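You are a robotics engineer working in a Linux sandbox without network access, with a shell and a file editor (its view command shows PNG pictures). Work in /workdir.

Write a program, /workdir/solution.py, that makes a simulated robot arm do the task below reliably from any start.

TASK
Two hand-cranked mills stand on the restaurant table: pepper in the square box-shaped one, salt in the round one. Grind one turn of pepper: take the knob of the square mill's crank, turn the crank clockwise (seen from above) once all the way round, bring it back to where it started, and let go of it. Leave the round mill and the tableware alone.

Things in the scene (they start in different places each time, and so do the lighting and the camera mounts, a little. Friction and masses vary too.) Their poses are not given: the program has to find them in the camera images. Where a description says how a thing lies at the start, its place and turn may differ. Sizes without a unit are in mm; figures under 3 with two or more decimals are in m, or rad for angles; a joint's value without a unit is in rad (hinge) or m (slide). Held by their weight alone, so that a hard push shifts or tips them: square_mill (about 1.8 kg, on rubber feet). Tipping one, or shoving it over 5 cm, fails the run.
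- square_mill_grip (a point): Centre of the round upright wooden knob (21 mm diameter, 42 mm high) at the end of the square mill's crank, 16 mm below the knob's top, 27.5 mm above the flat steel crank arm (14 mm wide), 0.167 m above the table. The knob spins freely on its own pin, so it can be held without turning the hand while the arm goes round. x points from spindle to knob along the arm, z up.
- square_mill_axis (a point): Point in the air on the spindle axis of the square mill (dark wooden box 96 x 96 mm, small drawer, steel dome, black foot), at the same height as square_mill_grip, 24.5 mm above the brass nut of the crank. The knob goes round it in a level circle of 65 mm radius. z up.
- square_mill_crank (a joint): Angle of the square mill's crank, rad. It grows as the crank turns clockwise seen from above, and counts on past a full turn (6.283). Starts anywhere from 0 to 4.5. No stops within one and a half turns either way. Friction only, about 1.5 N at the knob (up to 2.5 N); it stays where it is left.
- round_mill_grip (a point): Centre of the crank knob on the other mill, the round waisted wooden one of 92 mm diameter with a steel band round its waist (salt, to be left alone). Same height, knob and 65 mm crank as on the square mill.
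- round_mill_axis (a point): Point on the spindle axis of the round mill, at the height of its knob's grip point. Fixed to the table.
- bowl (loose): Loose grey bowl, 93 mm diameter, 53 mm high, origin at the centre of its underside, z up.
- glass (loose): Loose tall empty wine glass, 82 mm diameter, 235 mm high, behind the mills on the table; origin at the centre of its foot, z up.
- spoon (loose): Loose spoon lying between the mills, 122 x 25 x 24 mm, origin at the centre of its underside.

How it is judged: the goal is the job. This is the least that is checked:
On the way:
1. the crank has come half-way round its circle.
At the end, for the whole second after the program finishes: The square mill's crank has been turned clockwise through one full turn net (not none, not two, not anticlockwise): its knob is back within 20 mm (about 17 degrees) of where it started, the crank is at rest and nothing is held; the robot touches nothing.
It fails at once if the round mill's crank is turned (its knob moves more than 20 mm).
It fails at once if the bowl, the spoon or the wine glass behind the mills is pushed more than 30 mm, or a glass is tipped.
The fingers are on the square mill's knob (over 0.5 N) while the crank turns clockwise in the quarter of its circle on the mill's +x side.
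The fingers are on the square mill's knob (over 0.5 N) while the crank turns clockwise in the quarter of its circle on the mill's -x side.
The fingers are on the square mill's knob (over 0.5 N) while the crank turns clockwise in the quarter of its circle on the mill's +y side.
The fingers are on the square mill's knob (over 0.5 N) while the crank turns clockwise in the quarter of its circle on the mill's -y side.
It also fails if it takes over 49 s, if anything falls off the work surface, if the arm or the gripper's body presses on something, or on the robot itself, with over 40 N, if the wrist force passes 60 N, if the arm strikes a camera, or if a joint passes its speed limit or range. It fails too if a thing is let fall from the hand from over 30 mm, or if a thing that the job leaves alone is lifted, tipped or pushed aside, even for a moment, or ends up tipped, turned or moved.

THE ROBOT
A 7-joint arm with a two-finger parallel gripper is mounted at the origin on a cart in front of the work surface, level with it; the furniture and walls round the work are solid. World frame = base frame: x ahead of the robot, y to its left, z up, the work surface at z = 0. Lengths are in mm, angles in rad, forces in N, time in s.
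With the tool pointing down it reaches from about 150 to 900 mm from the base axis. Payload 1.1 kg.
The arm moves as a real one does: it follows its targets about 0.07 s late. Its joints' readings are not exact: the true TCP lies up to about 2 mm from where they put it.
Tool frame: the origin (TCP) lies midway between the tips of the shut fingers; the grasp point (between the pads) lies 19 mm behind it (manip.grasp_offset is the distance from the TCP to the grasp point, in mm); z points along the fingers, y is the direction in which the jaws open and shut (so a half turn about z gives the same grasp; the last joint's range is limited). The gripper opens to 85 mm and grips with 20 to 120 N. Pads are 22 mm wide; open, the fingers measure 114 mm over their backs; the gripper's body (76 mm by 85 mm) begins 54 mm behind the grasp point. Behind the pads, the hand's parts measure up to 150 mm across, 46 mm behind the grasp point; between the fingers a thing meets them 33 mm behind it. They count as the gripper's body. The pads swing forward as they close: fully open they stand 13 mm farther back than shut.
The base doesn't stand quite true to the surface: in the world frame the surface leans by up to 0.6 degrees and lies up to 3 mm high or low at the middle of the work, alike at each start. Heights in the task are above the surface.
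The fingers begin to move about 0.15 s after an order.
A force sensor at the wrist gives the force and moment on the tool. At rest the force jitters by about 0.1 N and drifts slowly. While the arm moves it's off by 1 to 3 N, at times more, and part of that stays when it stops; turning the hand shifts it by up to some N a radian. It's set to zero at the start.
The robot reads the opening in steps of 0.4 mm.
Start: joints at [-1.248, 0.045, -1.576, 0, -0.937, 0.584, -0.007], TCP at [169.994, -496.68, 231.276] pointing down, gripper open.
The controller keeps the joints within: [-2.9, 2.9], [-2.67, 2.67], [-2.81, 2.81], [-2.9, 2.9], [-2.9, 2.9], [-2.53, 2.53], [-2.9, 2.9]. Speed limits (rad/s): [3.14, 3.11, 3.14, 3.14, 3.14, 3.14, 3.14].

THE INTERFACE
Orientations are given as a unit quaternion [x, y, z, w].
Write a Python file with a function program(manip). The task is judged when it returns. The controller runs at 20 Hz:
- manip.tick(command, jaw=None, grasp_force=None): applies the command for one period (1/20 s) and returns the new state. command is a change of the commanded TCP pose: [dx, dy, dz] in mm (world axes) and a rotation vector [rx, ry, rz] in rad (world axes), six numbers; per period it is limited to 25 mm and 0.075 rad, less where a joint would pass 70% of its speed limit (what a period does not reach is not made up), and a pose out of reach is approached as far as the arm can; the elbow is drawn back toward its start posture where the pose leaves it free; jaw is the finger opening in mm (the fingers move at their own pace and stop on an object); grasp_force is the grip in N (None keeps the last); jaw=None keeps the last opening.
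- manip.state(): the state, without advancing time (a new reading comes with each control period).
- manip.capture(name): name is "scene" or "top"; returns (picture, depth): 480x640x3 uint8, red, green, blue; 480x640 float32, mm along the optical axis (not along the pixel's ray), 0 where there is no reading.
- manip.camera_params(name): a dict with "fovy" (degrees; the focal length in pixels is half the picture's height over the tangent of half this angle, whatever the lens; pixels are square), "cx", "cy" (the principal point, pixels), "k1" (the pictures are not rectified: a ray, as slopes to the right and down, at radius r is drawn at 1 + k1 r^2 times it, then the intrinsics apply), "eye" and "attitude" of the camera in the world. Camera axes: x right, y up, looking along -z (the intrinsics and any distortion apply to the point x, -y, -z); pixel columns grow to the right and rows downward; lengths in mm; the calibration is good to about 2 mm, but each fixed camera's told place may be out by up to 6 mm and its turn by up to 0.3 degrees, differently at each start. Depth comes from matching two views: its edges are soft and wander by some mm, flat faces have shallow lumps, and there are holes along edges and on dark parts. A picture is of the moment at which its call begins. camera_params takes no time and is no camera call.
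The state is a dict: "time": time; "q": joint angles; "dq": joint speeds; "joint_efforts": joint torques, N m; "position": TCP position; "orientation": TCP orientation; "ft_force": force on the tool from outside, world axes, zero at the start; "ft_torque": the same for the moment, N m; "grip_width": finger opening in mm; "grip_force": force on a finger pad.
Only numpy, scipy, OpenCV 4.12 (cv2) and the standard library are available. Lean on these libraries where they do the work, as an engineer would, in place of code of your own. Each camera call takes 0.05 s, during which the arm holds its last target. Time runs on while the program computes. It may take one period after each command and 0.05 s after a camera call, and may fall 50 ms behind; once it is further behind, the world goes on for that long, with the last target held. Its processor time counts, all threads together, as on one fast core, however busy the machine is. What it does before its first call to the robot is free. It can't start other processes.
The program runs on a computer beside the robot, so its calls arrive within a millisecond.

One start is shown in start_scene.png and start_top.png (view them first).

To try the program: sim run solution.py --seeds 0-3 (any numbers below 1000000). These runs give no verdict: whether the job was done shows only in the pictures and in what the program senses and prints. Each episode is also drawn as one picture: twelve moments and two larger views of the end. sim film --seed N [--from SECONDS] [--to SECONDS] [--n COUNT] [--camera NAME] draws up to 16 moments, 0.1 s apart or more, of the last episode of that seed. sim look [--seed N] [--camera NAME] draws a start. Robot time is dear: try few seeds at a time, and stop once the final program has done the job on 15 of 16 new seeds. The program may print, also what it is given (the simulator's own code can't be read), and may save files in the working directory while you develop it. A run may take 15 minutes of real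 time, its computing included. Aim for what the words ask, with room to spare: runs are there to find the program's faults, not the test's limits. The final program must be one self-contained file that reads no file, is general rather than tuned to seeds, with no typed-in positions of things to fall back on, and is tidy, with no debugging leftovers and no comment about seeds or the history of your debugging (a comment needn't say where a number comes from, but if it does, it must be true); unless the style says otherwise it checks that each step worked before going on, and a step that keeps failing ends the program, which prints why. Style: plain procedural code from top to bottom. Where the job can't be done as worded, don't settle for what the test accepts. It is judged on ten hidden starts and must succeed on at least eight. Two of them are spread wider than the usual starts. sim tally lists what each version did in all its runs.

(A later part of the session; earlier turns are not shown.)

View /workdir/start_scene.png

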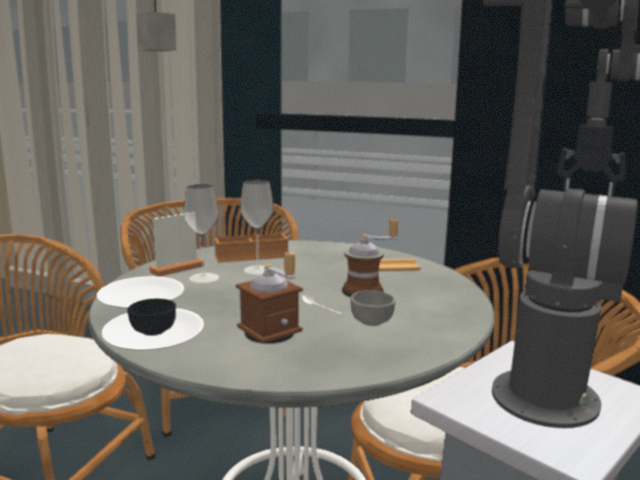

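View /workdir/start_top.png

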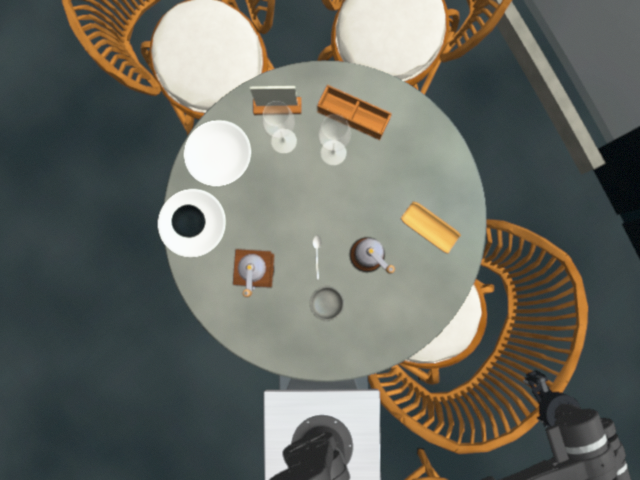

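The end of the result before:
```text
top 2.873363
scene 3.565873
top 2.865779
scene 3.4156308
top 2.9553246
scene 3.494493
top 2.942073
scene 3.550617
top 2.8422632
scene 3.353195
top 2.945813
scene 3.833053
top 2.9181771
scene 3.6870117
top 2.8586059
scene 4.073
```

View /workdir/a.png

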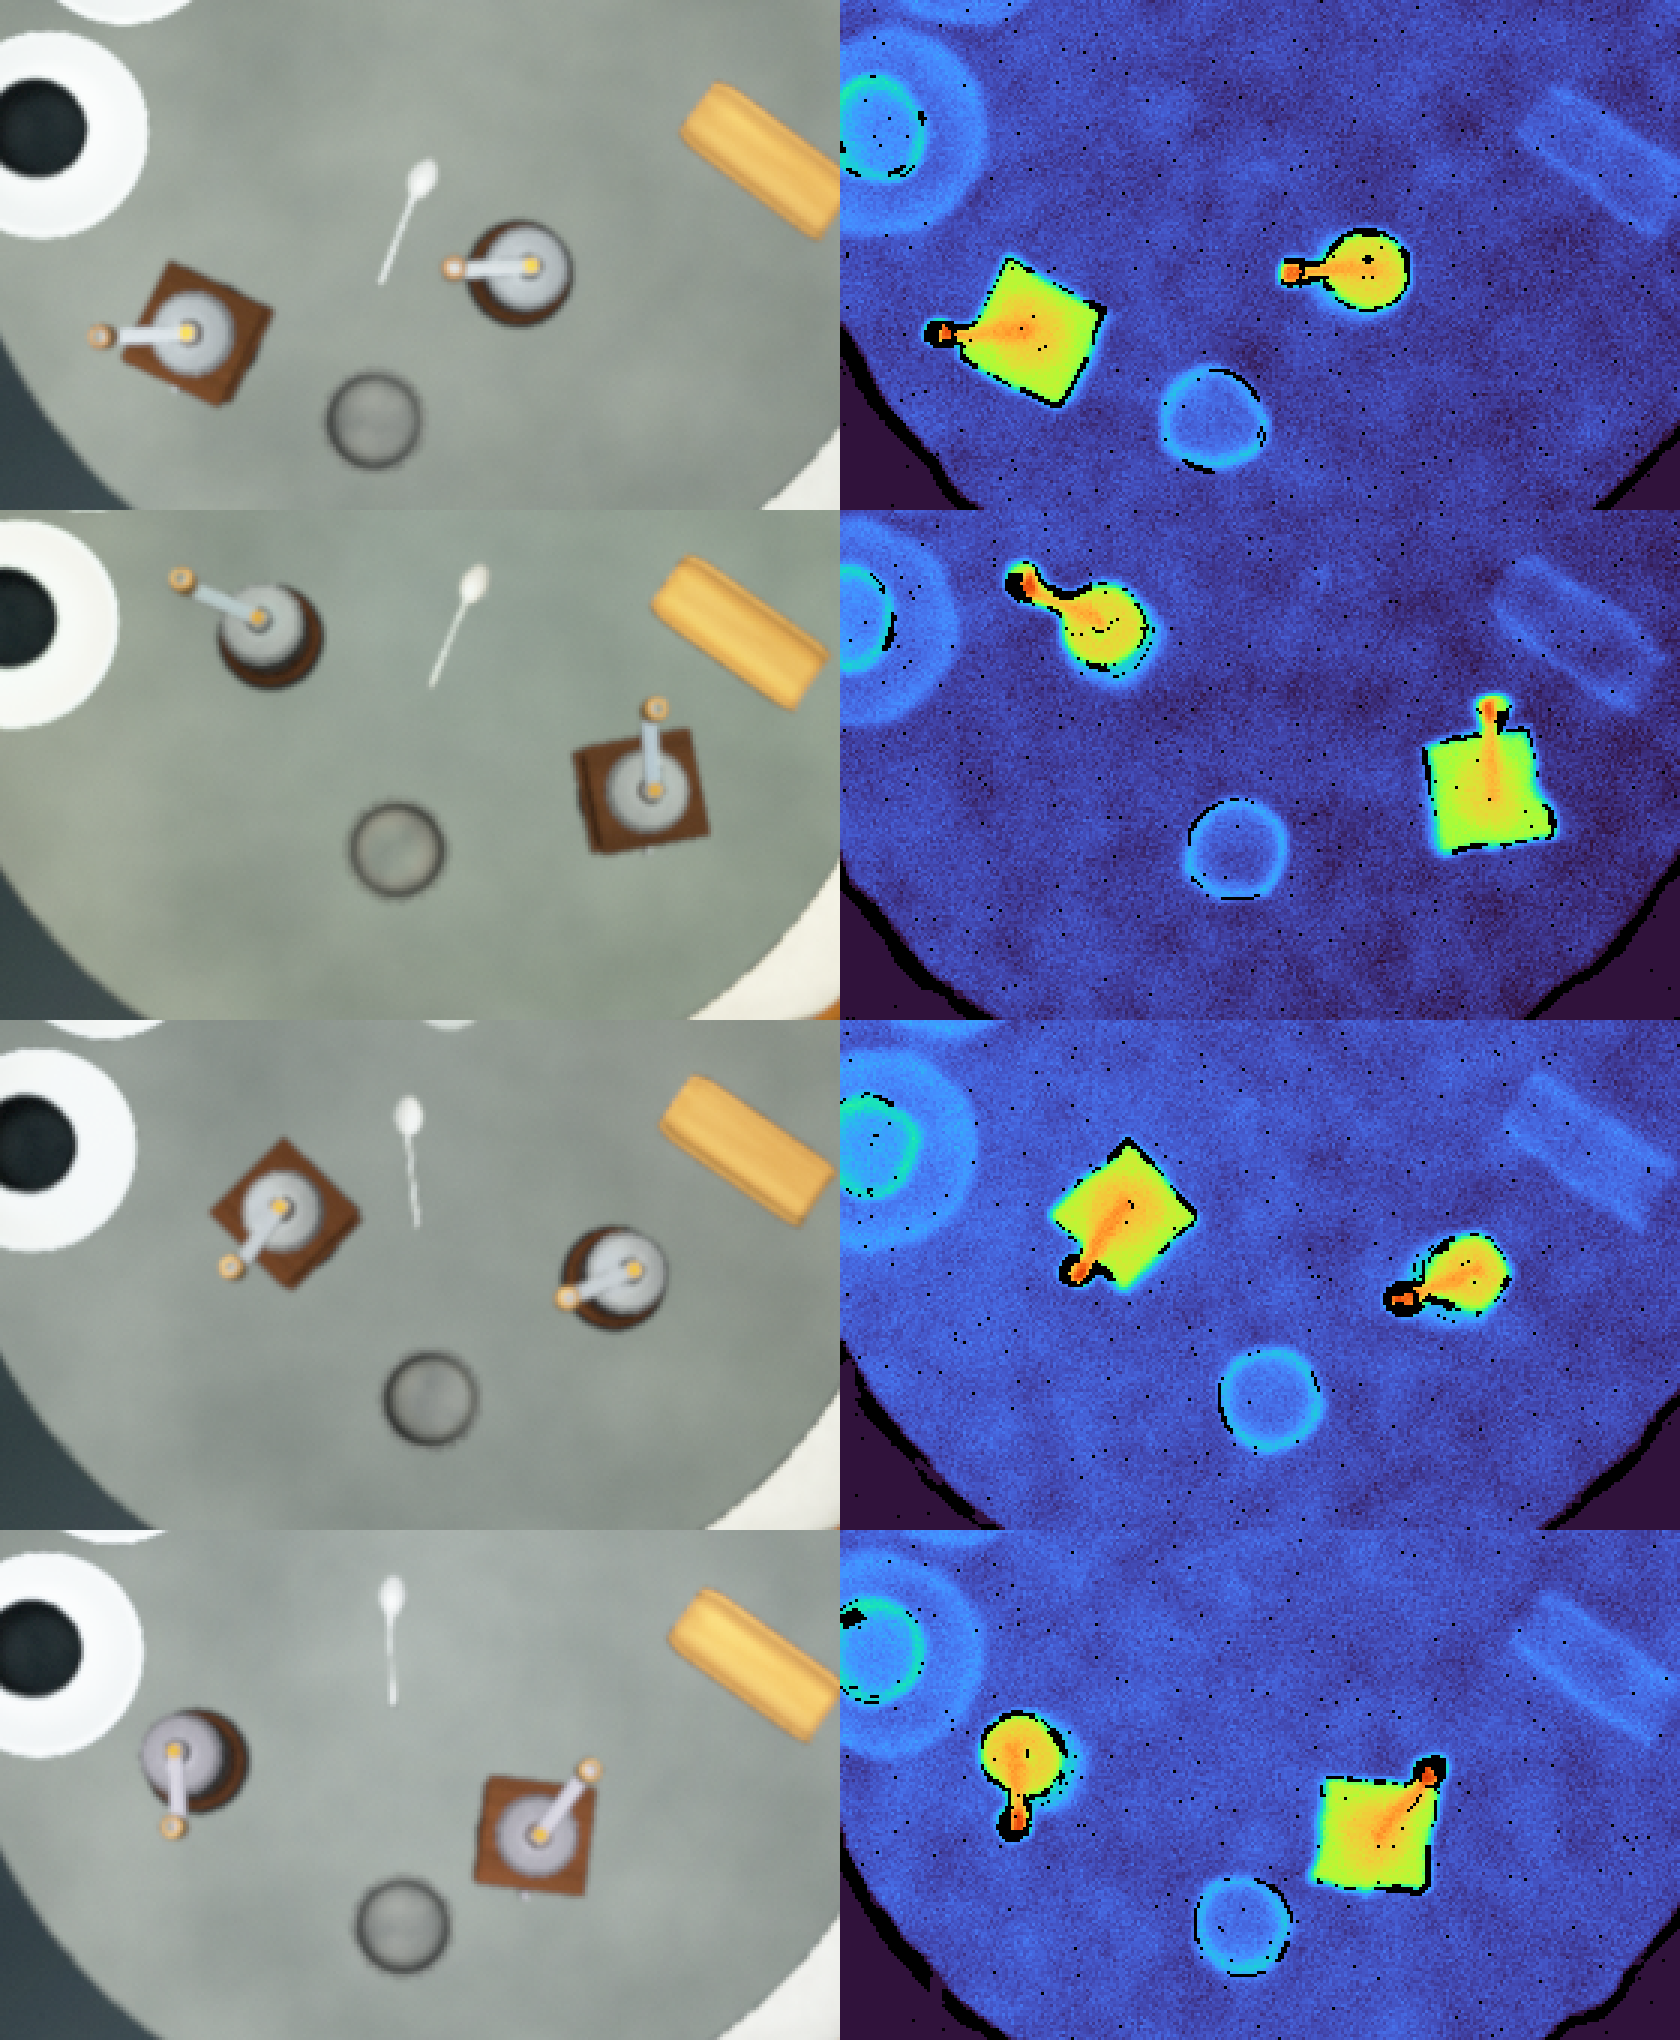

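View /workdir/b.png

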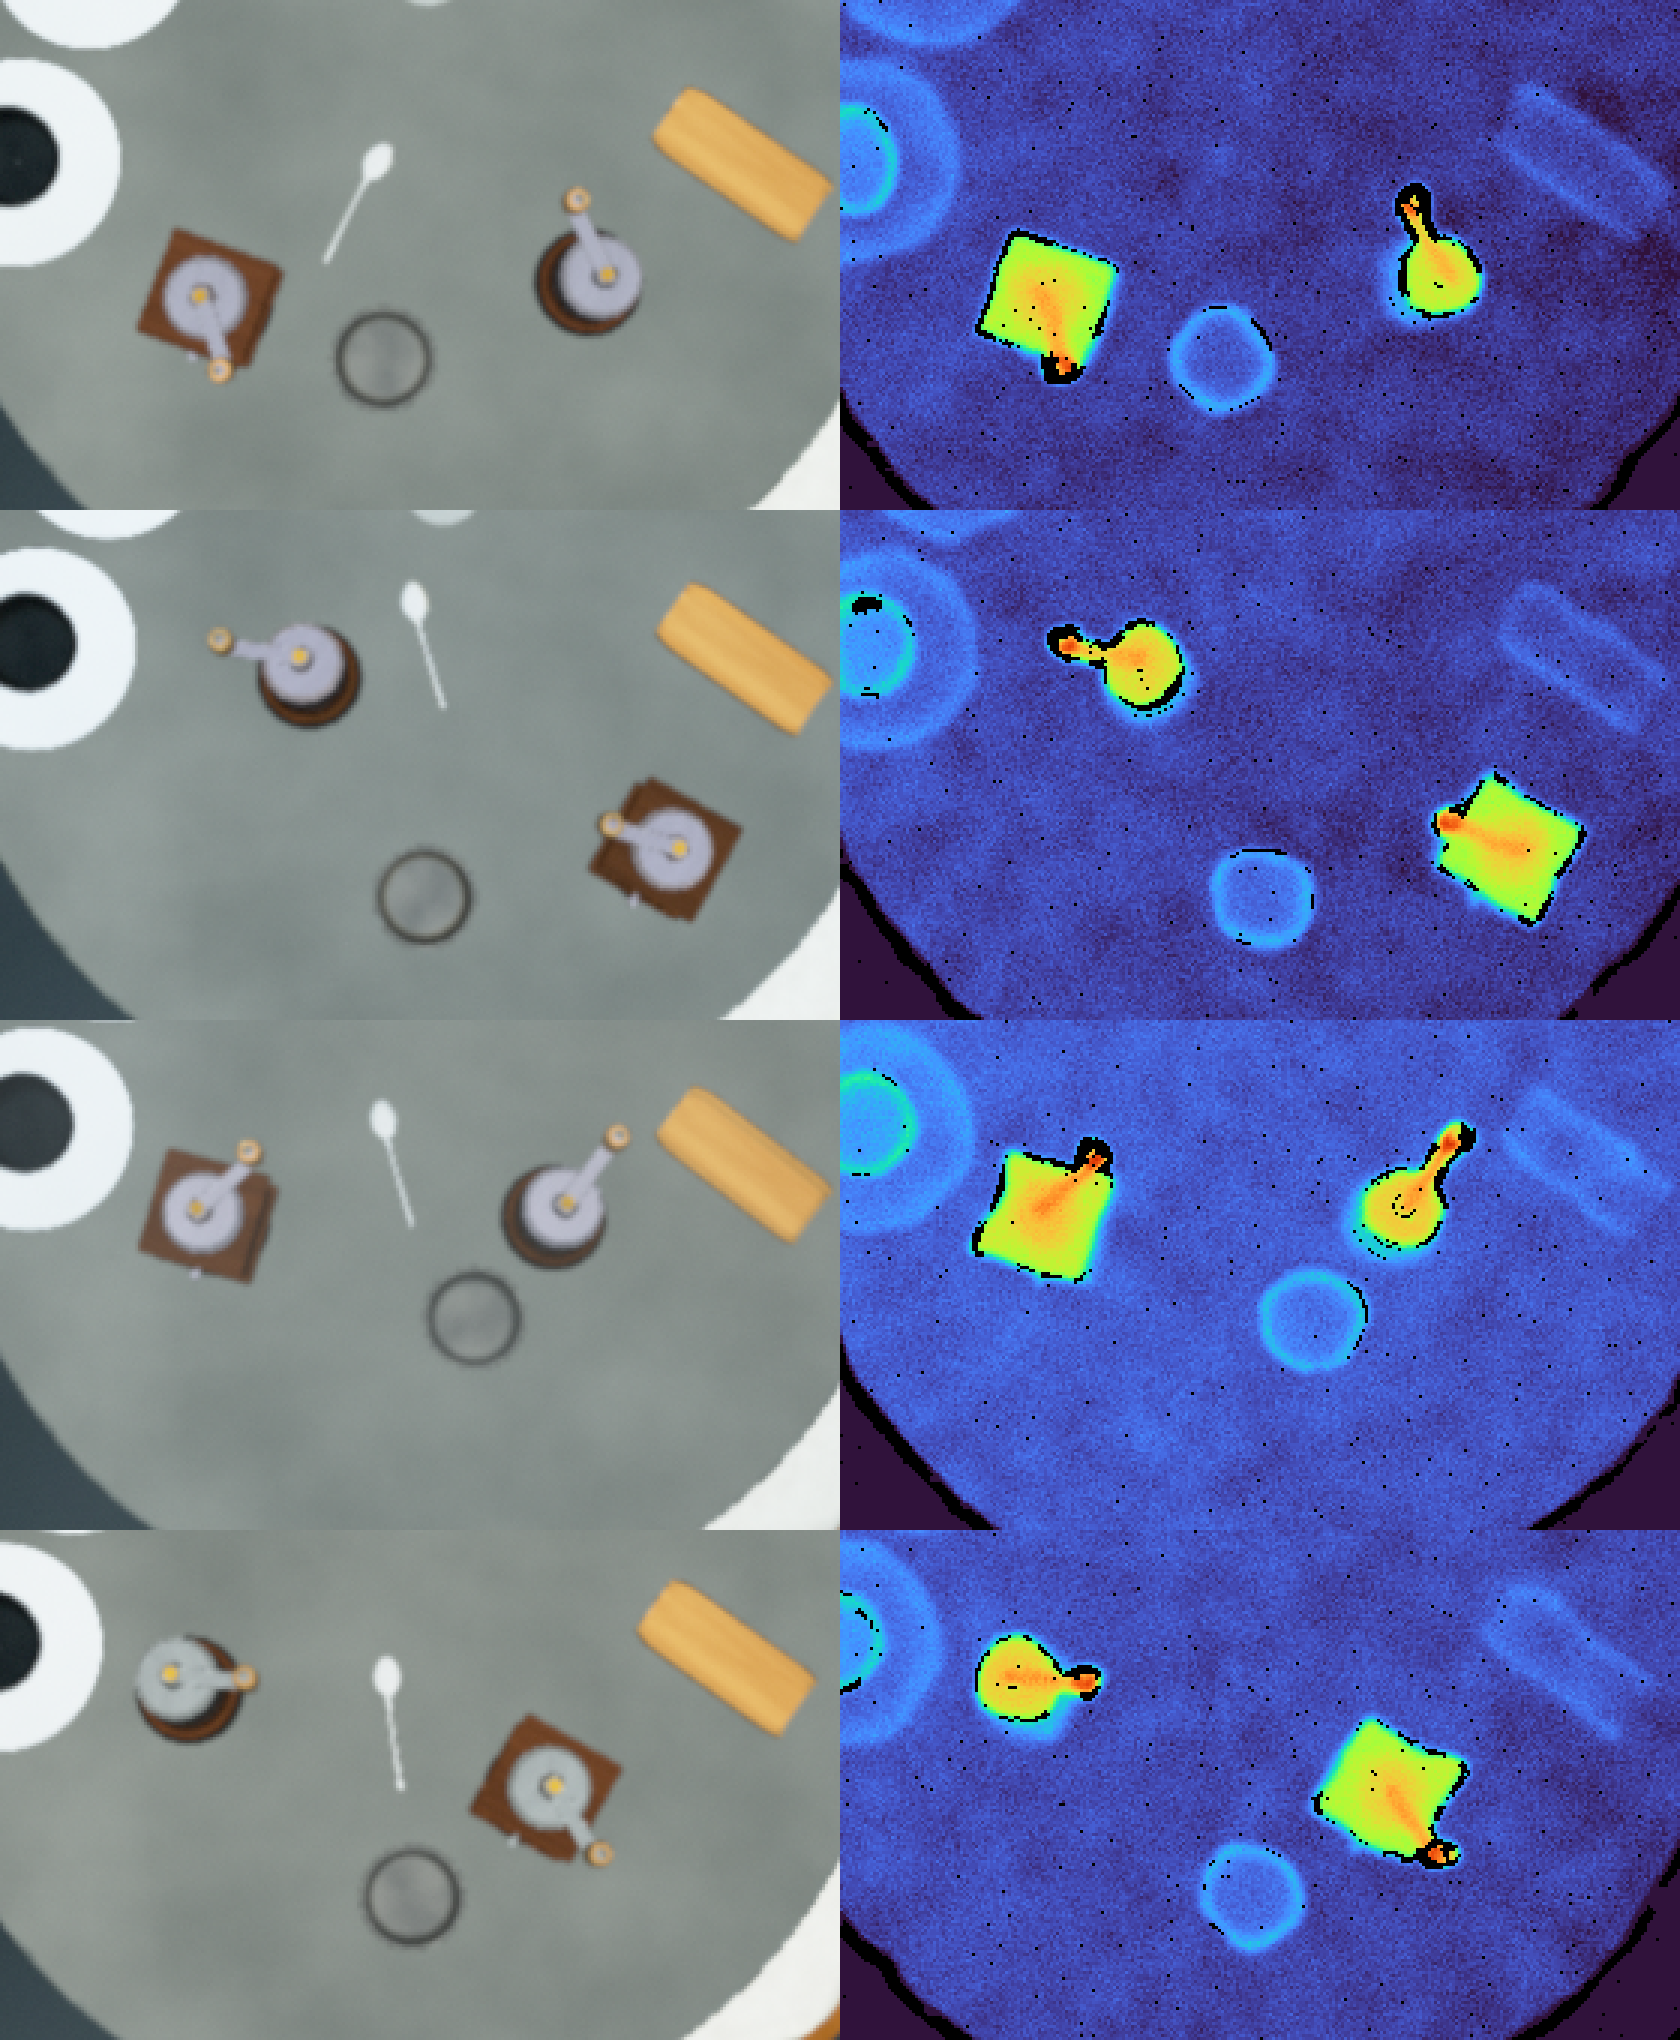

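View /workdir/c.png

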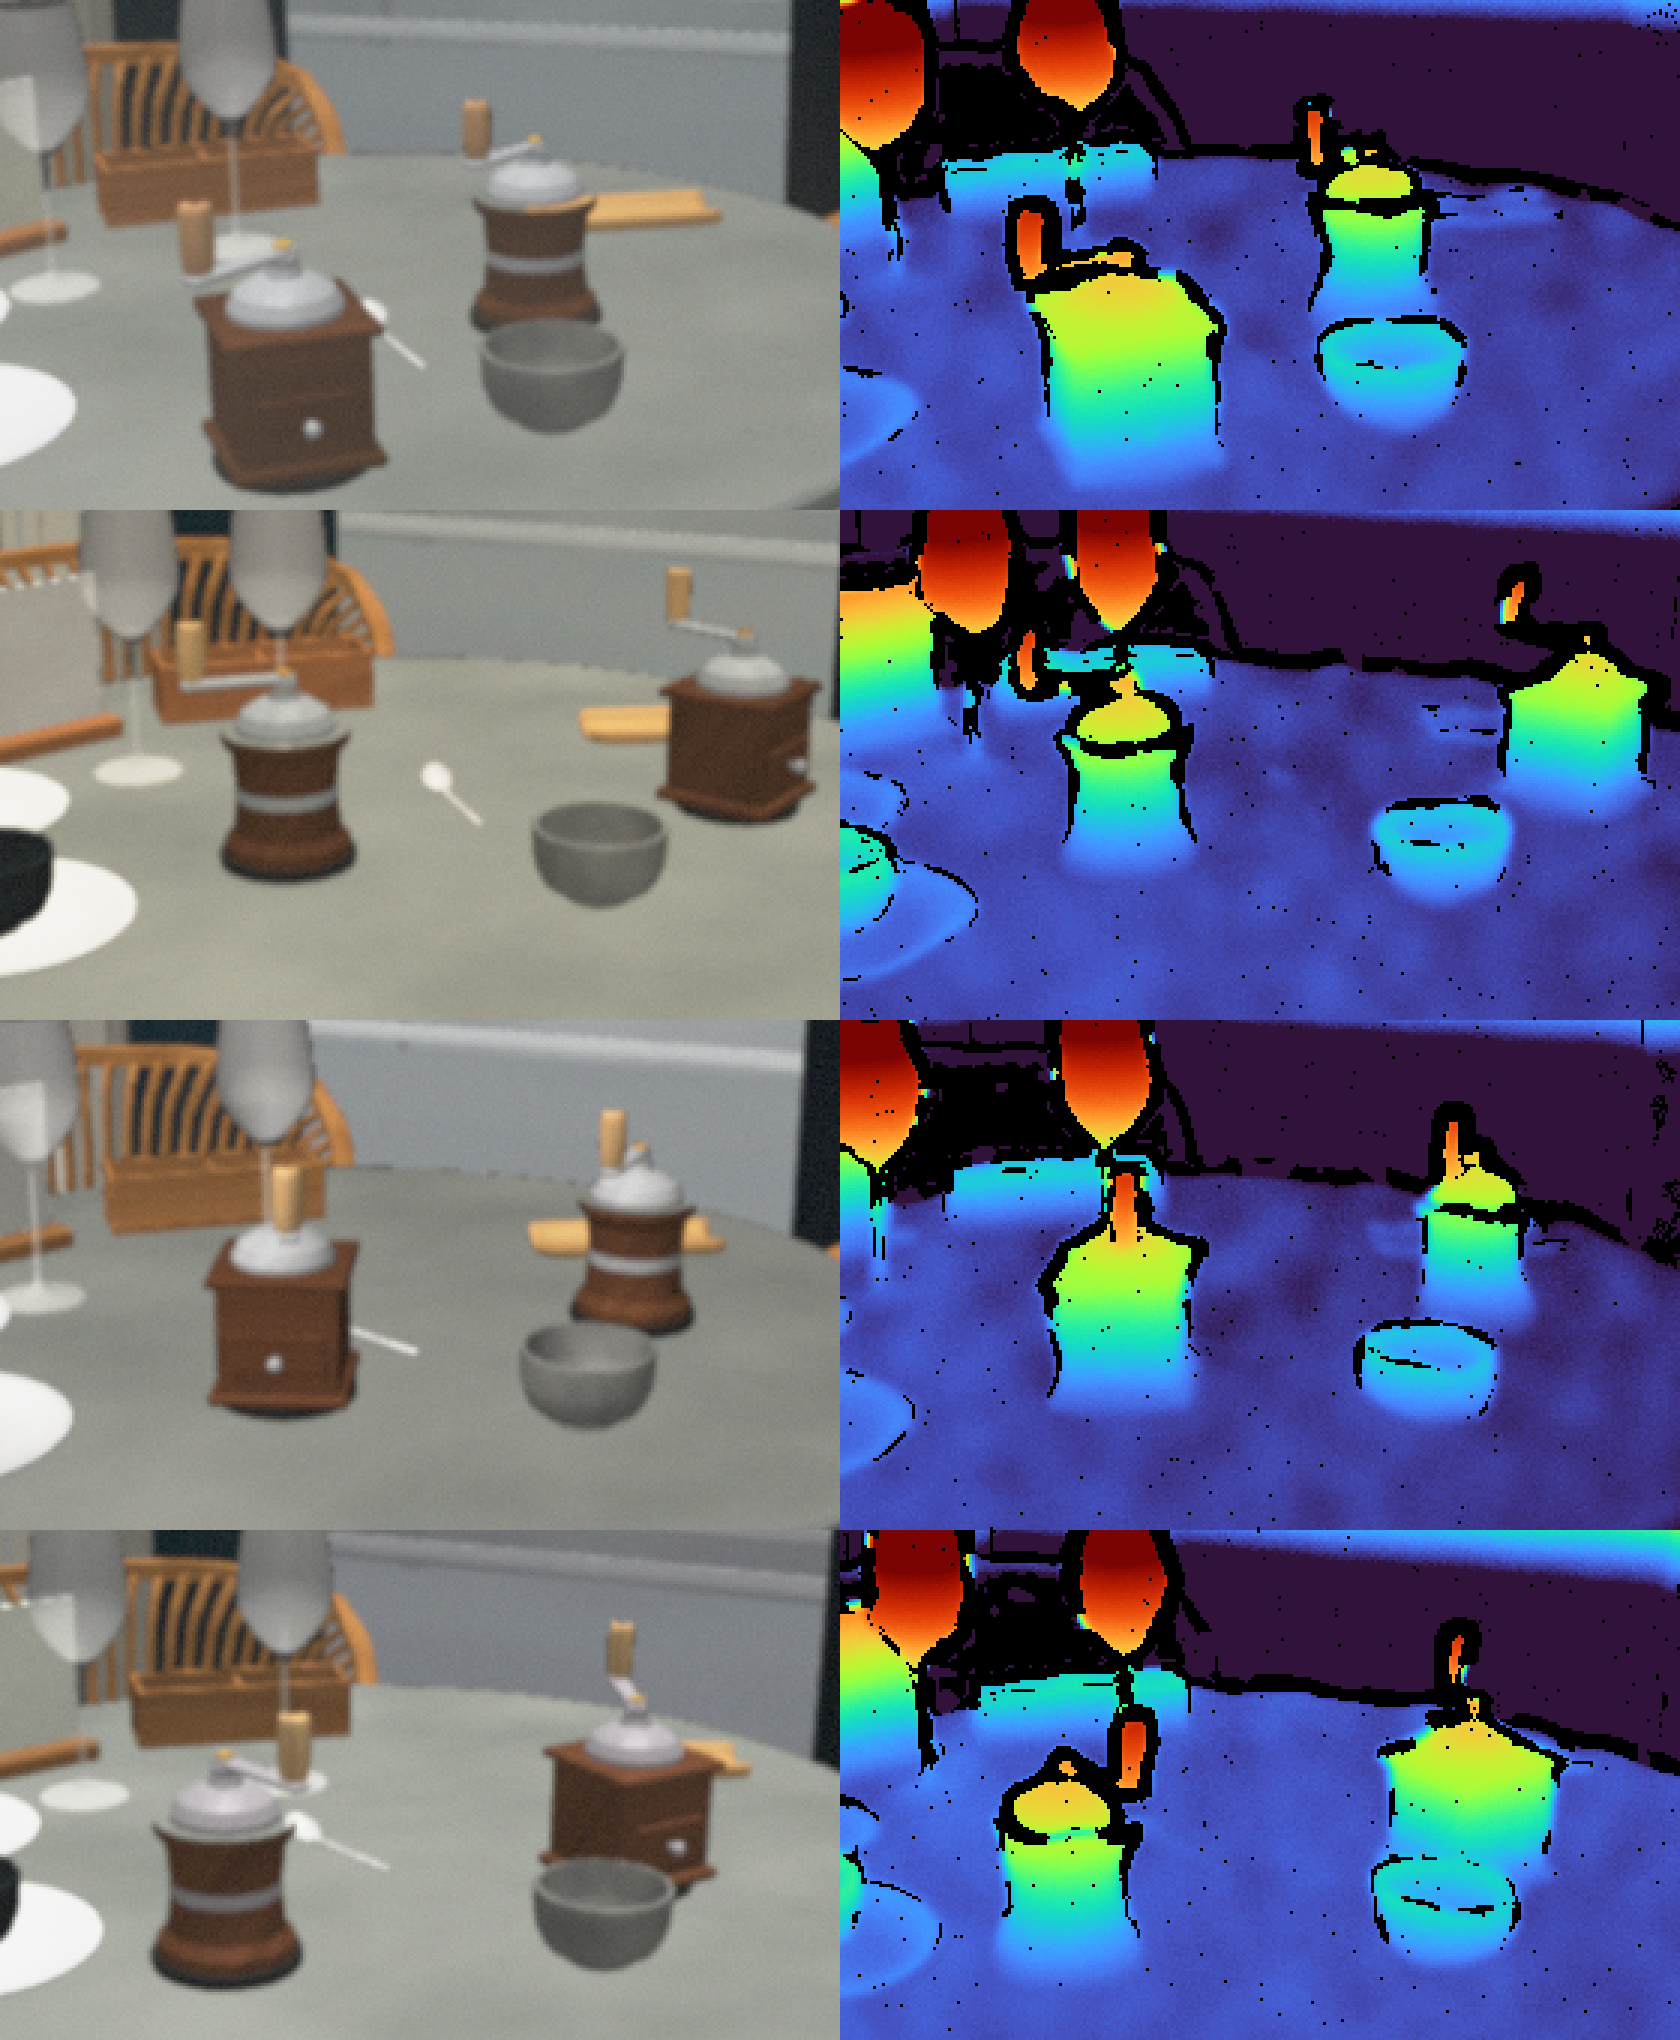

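```bash
cd /workdir; cat > percep.py <<'E'
import cv2
import numpy as np
from scipy import ndimage
from scipy.spatial.transform import Rotation

CRANK_RADIUS = 65.0
KNOB_DIAMETER = 21.0
KNOB_GRIP_Z = 167.0
KNOB_TOP_Z = 183.0
NUT_Z = 142.5
BOX_SIDE = 96.0


class StepFailed(Exception):
    """A step did not work; the message says why."""


def direction(angle):
    return np.array([np.cos(angle), np.sin(angle), 0.0])


def camera_model(params):
    """Intrinsics, distortion and the rotation from OpenCV's camera axes to the world."""
    focal = 240.0 / np.tan(np.radians(params["fovy"]) / 2)
    matrix = np.array([[focal, 0, params["cx"]], [0, focal, params["cy"]], [0, 0, 1]])
    to_world = Rotation.from_quat(params["attitude"]).as_matrix() * [1, -1, -1]
    return matrix, np.array([params["k1"], 0, 0, 0]), to_world


def look(manip, frames=4):
    """Averaged top picture, the world point of each pixel (NaN in holes), camera parameters."""
    pictures, depths = zip(*[manip.capture("top") for _ in range(frames)])
    params = manip.camera_params("top")
    matrix, distortion, to_world = camera_model(params)
    readings = np.count_nonzero(depths, axis=0)
    depth = np.sum(depths, axis=0) / np.where(readings > 0, readings, np.nan)
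    pixels = np.indices(depth.shape, np.float32)[::-1].reshape(2, -1).T
    slopes = cv2.undistortPoints(pixels[:, None], matrix, distortion).reshape(*depth.shape, 2)
    rays = np.dstack([slopes, np.ones(depth.shape)]) @ to_world.T
    return np.mean(pictures, axis=0, dtype=np.float32), params["eye"] + rays * depth[..., None], params


def colours_at(picture, params, points):
    """The picture's colours at an (n, m, 3) array of world points."""
    matrix, distortion, to_world = camera_model(params)
    local = (points.reshape(-1, 3) - params["eye"]) @ to_world
    pixels = cv2.projectPoints(local, np.zeros(3), np.zeros(3), matrix, distortion)[0]
    pixels = pixels.reshape(*points.shape[:2], 2).astype(np.float32)
    return cv2.remap(picture, pixels, None, cv2.INTER_CUBIC)


def find_box(cloud):
    """Centre of the square lid, the one outline at mill height that fills a 96 mm square."""
    tall = ndimage.binary_fill_holes(cloud[..., 2] > 75)
    disc = cv2.getStructuringElement(cv2.MORPH_ELLIPSE, (13, 13))
    bodies = cv2.morphologyEx(tall.astype(np.uint8), cv2.MORPH_OPEN, disc)
    labels, count = ndimage.label(bodies)
    boxes = []
    for label in range(1, count + 1):
        points = cloud[(labels == label) & np.isfinite(cloud[..., 2])]
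        if len(points) < 100 or not 90 < np.median(points[:, 2]) < NUT_Z:
            continue
        outline = points[:, :2].astype(np.float32)
        centre, sides, _ = cv2.minAreaRect(outline)
        fill = cv2.contourArea(cv2.convexHull(outline)) / np.prod(sides)
        misfit = np.abs(np.array(sides) - BOX_SIDE).max()
        print('  blob',np.round(centre),np.round(sides),round(fill,2),np.median(points[:,2]).round()) #DBG
        if misfit < 15 and fill > 0.83:
            boxes.append((misfit, centre))
    if not boxes:
        raise StepFailed("the square mill is not to be seen")
    return np.array(min(boxes)[1])


def find_nut(picture, params, box_centre):
    """The spindle: the centroid of the brass nut, which is yellow against the steel dome."""
    offsets = np.mgrid[-18:18.1:0.5, -18:18.1:0.5].transpose(1, 2, 0)
    points = np.dstack([box_centre + offsets, np.full(offsets.shape[:2], NUT_Z)])
    colours = colours_at(picture, params, points)
    yellow = colours[..., 1] - colours[..., 2]
    yellow -= np.median(yellow)
    print('  yellow',yellow.max()) #DBG
    if yellow.max() < 25:
        raise StepFailed("no brass nut is to be seen on the square mill")
    weights = np.clip(yellow - 0.4 * yellow.max(), 0, None)
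    return np.average(points.reshape(-1, 3), axis=0, weights=weights.ravel())
E
cat > t.py <<'E'
import pickle,percep as S,numpy as np,cv2,v,time
class M:
    def __init__(s,d): s.d=d;s.i=0
    def capture(s,n): s.i+=1; return s.d[n][s.i%len(s.d[n])]
    def camera_params(s,n): return s.d[n+'_p']
if __name__=='__main__':
 T=[];ref=None
 for i in range(8):
    d=pickle.load(open(f'data/s{i}.pkl','rb'))
    pic,cl,p=S.look(M(d)); b=S.find_box(cl); n=S.find_nut(pic,p,b); print(i,b,n)
    o=np.mgrid[90:-90:-.5,90:-90:-.5].transpose(1,2,0)
    c=S.colours_at(pic,p,np.dstack([n[:2]+o,np.full(o.shape[:2],183.)]))
    y=np.clip((c[...,1]-c[...,2])*3,0,255)
    c=np.clip(c,0,255).astype(np.uint8)[...,::-1].copy(); cv2.circle(c,(180,180),130,(0,255,0))
    T.append(np.vstack([c,np.dstack([y]*3).astype(np.uint8)]))
    c=S.colours_at(pic,p,np.dstack([np.array([560,-290])+o*1.2,np.full(o.shape[:2],15.)])); m=(c[...,0]-c[...,2]>70)&(c[...,1]>140)
    print('  tray',o[m].mean(0)*1.2)
    c=S.colours_at(pic,p,np.dstack([np.array([600,365])+o,np.full(o.shape[:2],40.)])); m=(c.max(2)<70)&(np.hypot(*o.T).T<70)
    print('  blackbowl',o[m].mean(0))
    for nm in ('top','scene'):
        P=v.cloud(d[nm][0][1],d[nm+'_p']).reshape(-1,3); Q=P[(np.hypot(P[:,0]-520,P[:,1])<270)&(abs(P[:,2])<15)]
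        print('  plane',nm,np.linalg.lstsq(np.c_[Q[:,:2]-[450,0],np.ones(len(Q))],Q[:,2],rcond=None)[0].round(4))
        Q=P[(P[:,0]>560)&(P[:,0]<900)&(abs(P[:,1])<300)&(P[:,2]>195)&(P[:,2]<250)]; print('  glass minx',len(Q) and np.percentile(Q[:,0],2))
 cv2.imwrite('a.png',np.vstack([np.hstack(T[:4]),np.hstack(T[4:])]))
E
python3 t.py
```

View /workdir/a.png

```text
  blob [980. 113.] [108.  39.] 0.68 115.0
  blob [498. -80.] [69. 65.] 0.83 111.0
  blob [440. 211.] [96. 92.] 0.93 105.0
  yellow 145.89085
0 [440.18188477 211.07659912] [440.61968182 206.88404784 142.5       ]
  tray [ 42.90907511 -19.06918324]
  blackbowl [27.47354055 -0.39204383]
  plane top [ 1.3000e-03  9.0000e-03 -4.3734e+00]
  glass minx 773.1269847580011
  plane scene [ 2.0000e-03  1.3500e-02 -3.3101e+00]
  glass minx 763.5987165792567
  blob [601. 131.] [68. 69.] 0.79 111.0
  blob [ 453. -199.] [95. 89.] 0.9 98.0
  yellow 99.3307
1 [ 452.8885498  -198.79052734] [ 448.94661313 -196.96508764  142.5       ]
  tray [34.47136586 -8.42784397]
  blackbowl [18.6593493   6.51084502]
  plane top [ 3.2000e-03  6.7000e-03 -6.1678e+00]
  glass minx 747.2572574618678
  plane scene [ 4.1000e-03  1.1400e-02 -4.9459e+00]
  glass minx 753.0047332192424
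  blob [974.  90.] [53. 25.] 0.72 117.0
  blob [971. 162.] [20. 39.] 0.63 116.0
  blob [551. 122.] [91. 94.] 0.93 107.0
  blob [ 487. -180.] [60. 66.] 0.81 116.0
  yellow 124.97098
2 [550.62426758 121.63391113] [550.74095585 120.33747986 142.5       ]
  tray [ 43.89381158 -16.31774744]
  blackbowl [27.80895378  1.88747119]
  plane top [ 0.0037  0.0118 -0.2119]
  glass minx 731.5252469364696
  plane scene [ 0.0072  0.0114 -6.7496]
  glass minx 722.8759962938176
  blob [518. 210.] [72. 63.] 0.82 117.0
  blob [ 443. -100.] [99. 91.] 0.9 106.0
  yellow 133.33426
3 [ 443.49307251 -100.17857361] [442.76785937 -99.9582184  142.5       ]
  tray [ 41.34677932 -24.91392682]
  blackbowl [22.07534302 -5.60907536]
  plane top [0.0025 0.0047 0.0275]
  glass minx 748.6024733723889
  plane scene [ 0.0095  0.0089 -0.2361]
  glass minx 752.6151102256205
  blob [ 491. -159.] [60. 64.] 0.83 106.0
  blob [482. 181.] [94. 92.] 0.91 104.0
  yellow 128.8551
4 [482.36300659 181.4717865 ] [482.98342362 178.96323192 142.5       ]
  tray [ 34.98582112 -13.30566958]
  blackbowl [19.30647042  2.01198375]
  plane top [ 2.6000e-03  7.9000e-03 -6.5708e+00]
  glass minx 755.826913356874
  plane scene [0.0036 0.007  0.4525]
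  glass minx 759.2435557770809
  blob [592. 102.] [62. 63.] 0.85 112.0
  blob [ 425. -213.] [113.  90.] 0.83 102.0
Traceback (most recent call last):
  File "/workdir/t.py", line 10, in <module>
    pic,cl,p=S.look(M(d)); b=S.find_box(cl); n=S.find_nut(pic,p,b); print(i,b,n)
                             ~~~~~~~~~~^^^^
  File "/workdir/percep.py", line 71, in find_box
    raise StepFailed("the square mill is not to be seen")
percep.StepFailed: the square mill is not to be seen
```

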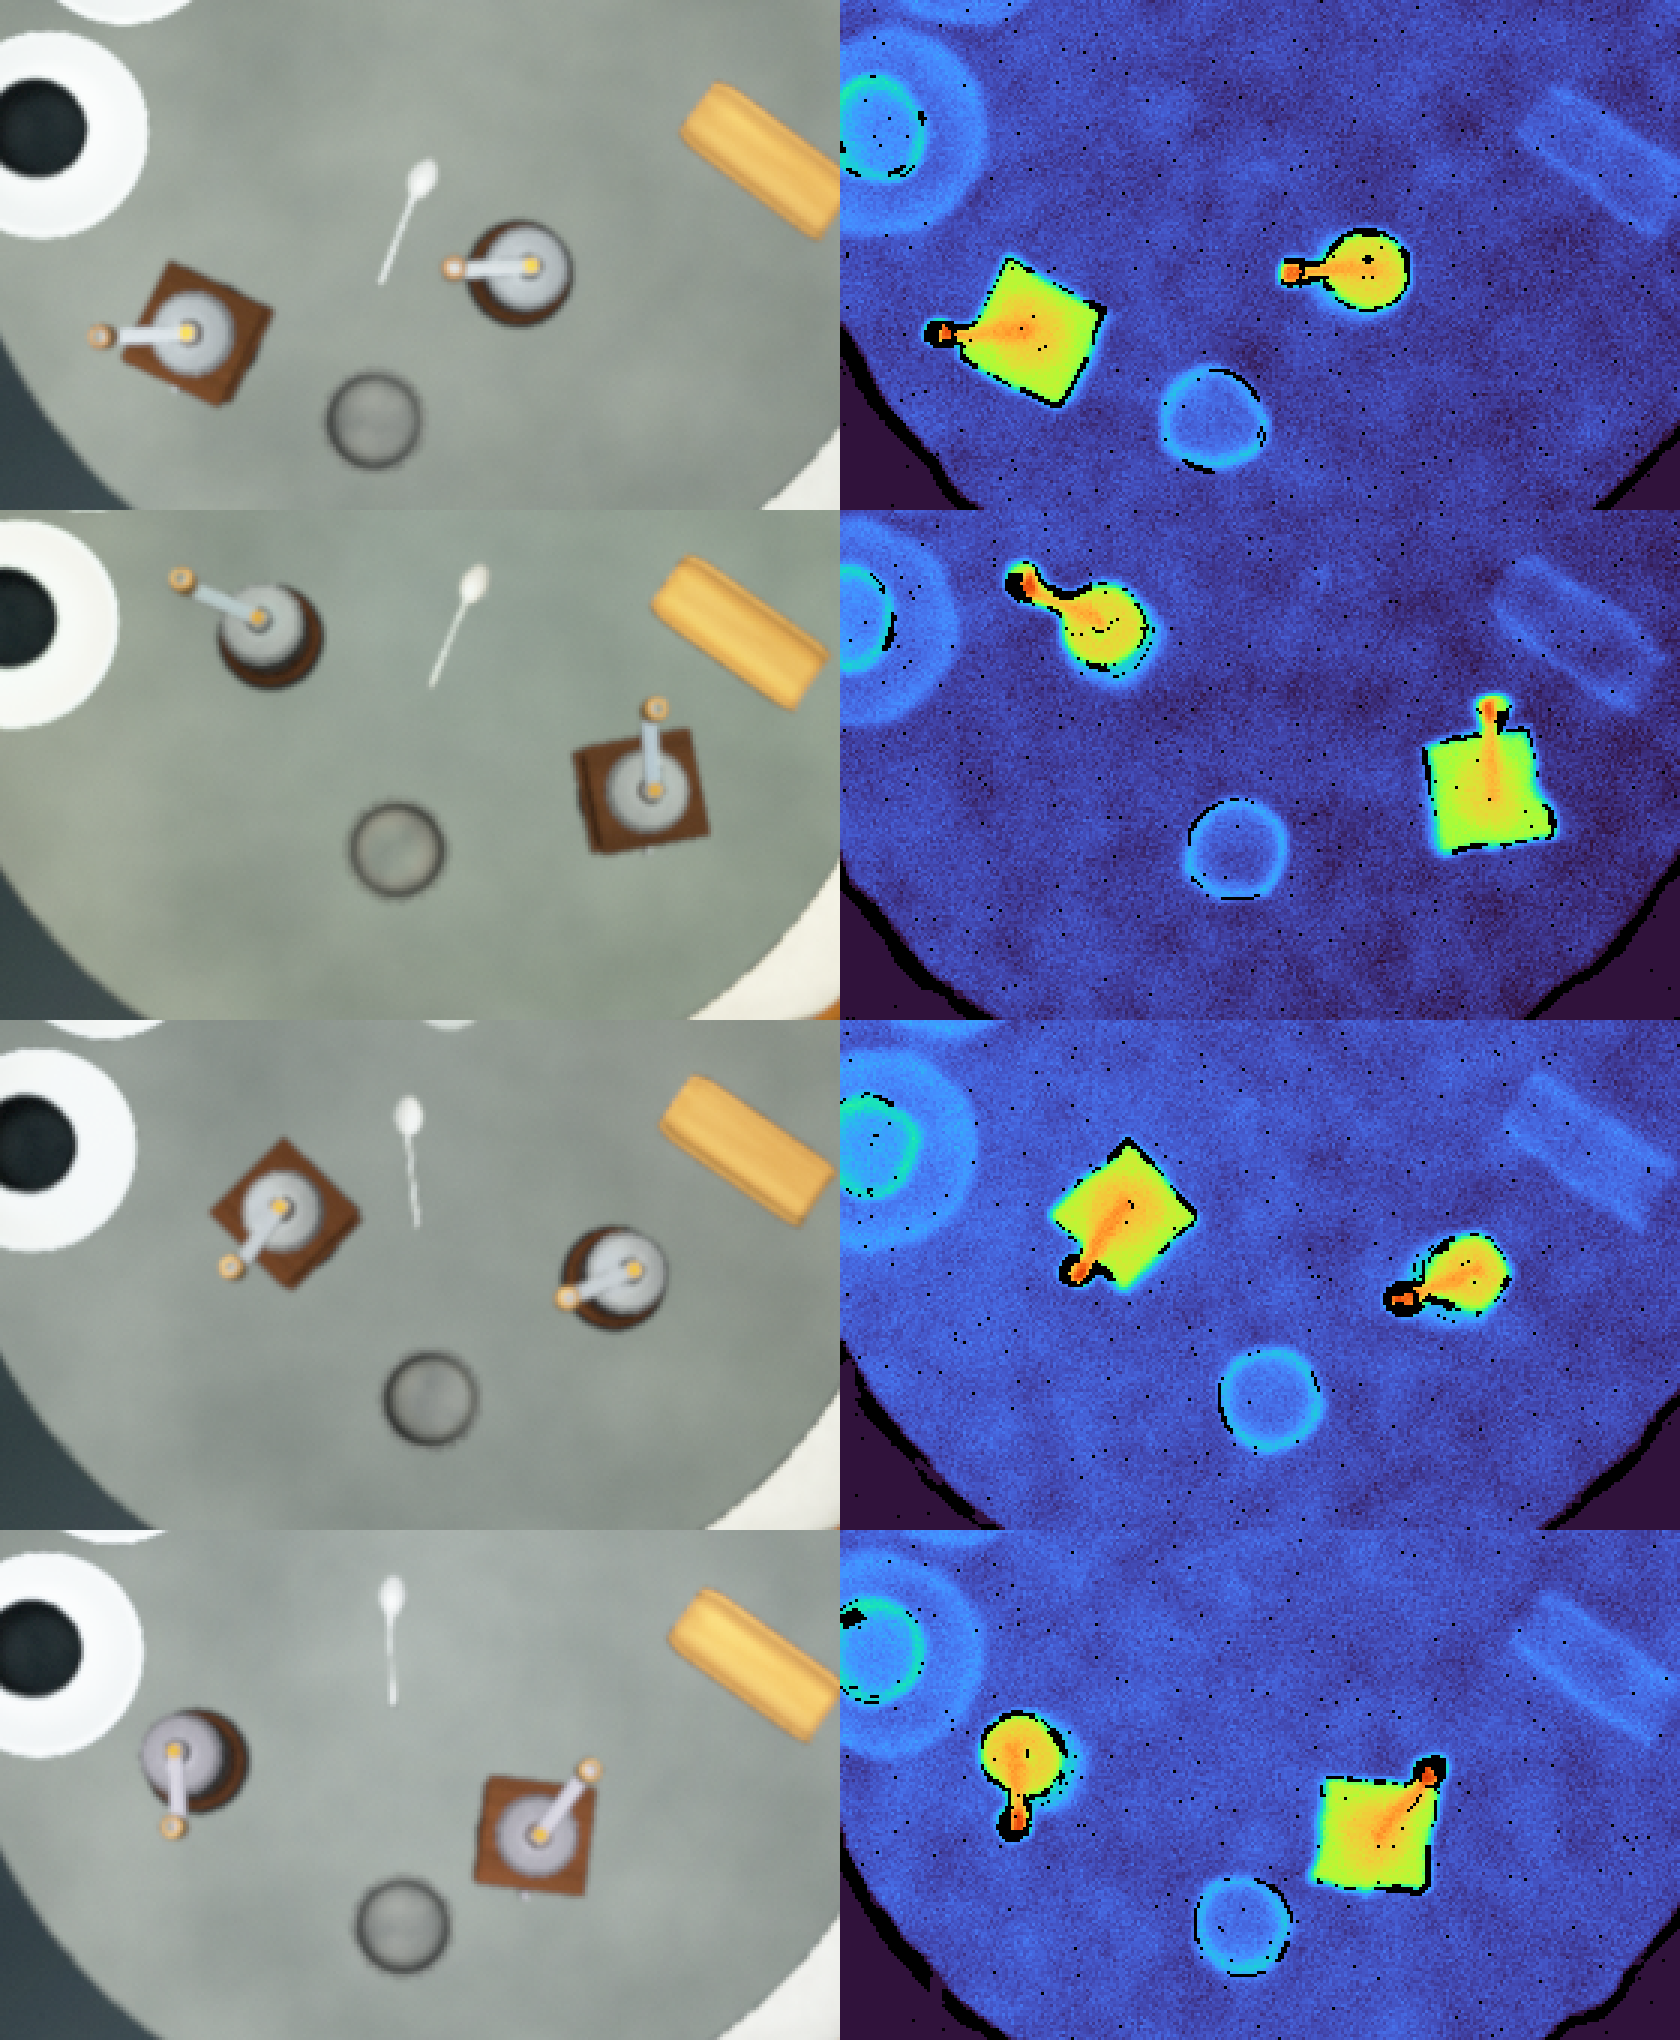

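```bash
cd /workdir; python3 - <<'E'
s=open('percep.py').read()
a=s.index("        outline = points"); b=s.index("def find_nut")
s=s[:a]+'''        # A filled square has the spread side / sqrt(12) in every direction.
        sides = np.sqrt(12 * np.linalg.eigvalsh(np.cov(points[:, :2].T)))
        print('  blob',points[:, :2].mean(axis=0).round(),np.round(sides)) #DBG
        if np.abs(sides - BOX_SIDE).max() < 20:
            boxes.append(points[:, :2].mean(axis=0))
    if len(boxes) != 1:
        raise StepFailed(f"saw {len(boxes)} square mills instead of one")
    return boxes[0]


'''+s[b:]
open('percep.py','w').write(s)
E
sed -i "s/'a.png'/'k.png'/" t.py; python3 t.py | grep -v -e glass -e 'plane scene'
```

View /workdir/k.png

```text
  blob [965. 112.] [ 21. 104.]
  blob [496. -76.] [59. 62.]
  blob [440. 208.] [87. 91.]
  yellow 146.10309
0 [440.17040298 208.40164226] [440.62085568 206.88705276 142.5       ]
  tray [ 42.90907511 -19.06918324]
  blackbowl [27.47354055 -0.39204383]
  plane top [ 1.3000e-03  9.0000e-03 -4.3734e+00]
  blob [599. 130.] [59. 61.]
  blob [ 451. -196.] [82. 88.]
  yellow 99.28357
1 [ 450.79702245 -195.7062329 ] [ 448.94497654 -196.9610797   142.5       ]
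  tray [34.47136586 -8.42784397]
  blackbowl [18.6593493   6.51084502]
  plane top [ 3.2000e-03  6.7000e-03 -6.1678e+00]
  blob [965.  89.] [16. 49.]
  blob [965. 161.] [13. 34.]
  blob [548. 119.] [86. 89.]
  blob [ 487. -177.] [53. 59.]
  yellow 124.81487
2 [547.58089735 119.3527456 ] [550.7421798 120.3379753 142.5      ]
  tray [ 43.89381158 -16.31774744]
  blackbowl [27.80895378  1.88747119]
  plane top [ 0.0037  0.0118 -0.2119]
  blob [515. 206.] [56. 64.]
  blob [444. -98.] [83. 94.]
  yellow 133.27417
3 [444.16926102 -98.26154733] [442.76722262 -99.95756526 142.5       ]
  tray [ 41.34677932 -24.91392682]
  blackbowl [22.07534302 -5.60907536]
  plane top [0.0025 0.0047 0.0275]
  blob [ 491. -157.] [55. 56.]
  blob [481. 176.] [84. 91.]
  yellow 128.85004
4 [480.8571491  176.38357353] [482.98320913 178.96165936 142.5       ]
  tray [ 34.98582112 -13.30566958]
  blackbowl [19.30647042  2.01198375]
  plane top [ 2.6000e-03  7.9000e-03 -6.5708e+00]
  blob [588. 101.] [56. 58.]
  blob [ 421. -215.] [83. 97.]
  yellow 138.98383
5 [ 420.6960151  -214.97517052] [ 419.43758487 -218.78939249  142.5       ]
  tray [ 39.65407836 -18.21204827]
  blackbowl [24.05307408 -1.3466169 ]
  plane top [ 2.2000e-03  6.6000e-03 -4.7294e+00]
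  blob [957. 116.] [ 21. 118.]
  blob [531. 177.] [88. 94.]
  blob [ 543. -131.] [57. 61.]
  yellow 100.20886
6 [531.20208373 177.30755363] [534.20404519 181.3601104  142.5       ]
  tray [ 41.59252851 -19.01867873]
  blackbowl [20.07085947  1.55519941]
  plane top [0.0051 0.0056 2.3915]
  blob [957.  86.] [19. 44.]
  blob [575. 182.] [58. 63.]
  blob [ 475. -130.] [85. 88.]
  yellow 129.99089
7 [ 475.21874902 -130.32152857] [ 478.61370621 -133.21609368  142.5       ]
  tray [ 41.50194634 -19.40746318]
  blackbowl [20.28292742 -1.62678257]
  plane top [ 0.007   0.0039 -2.4286]
```

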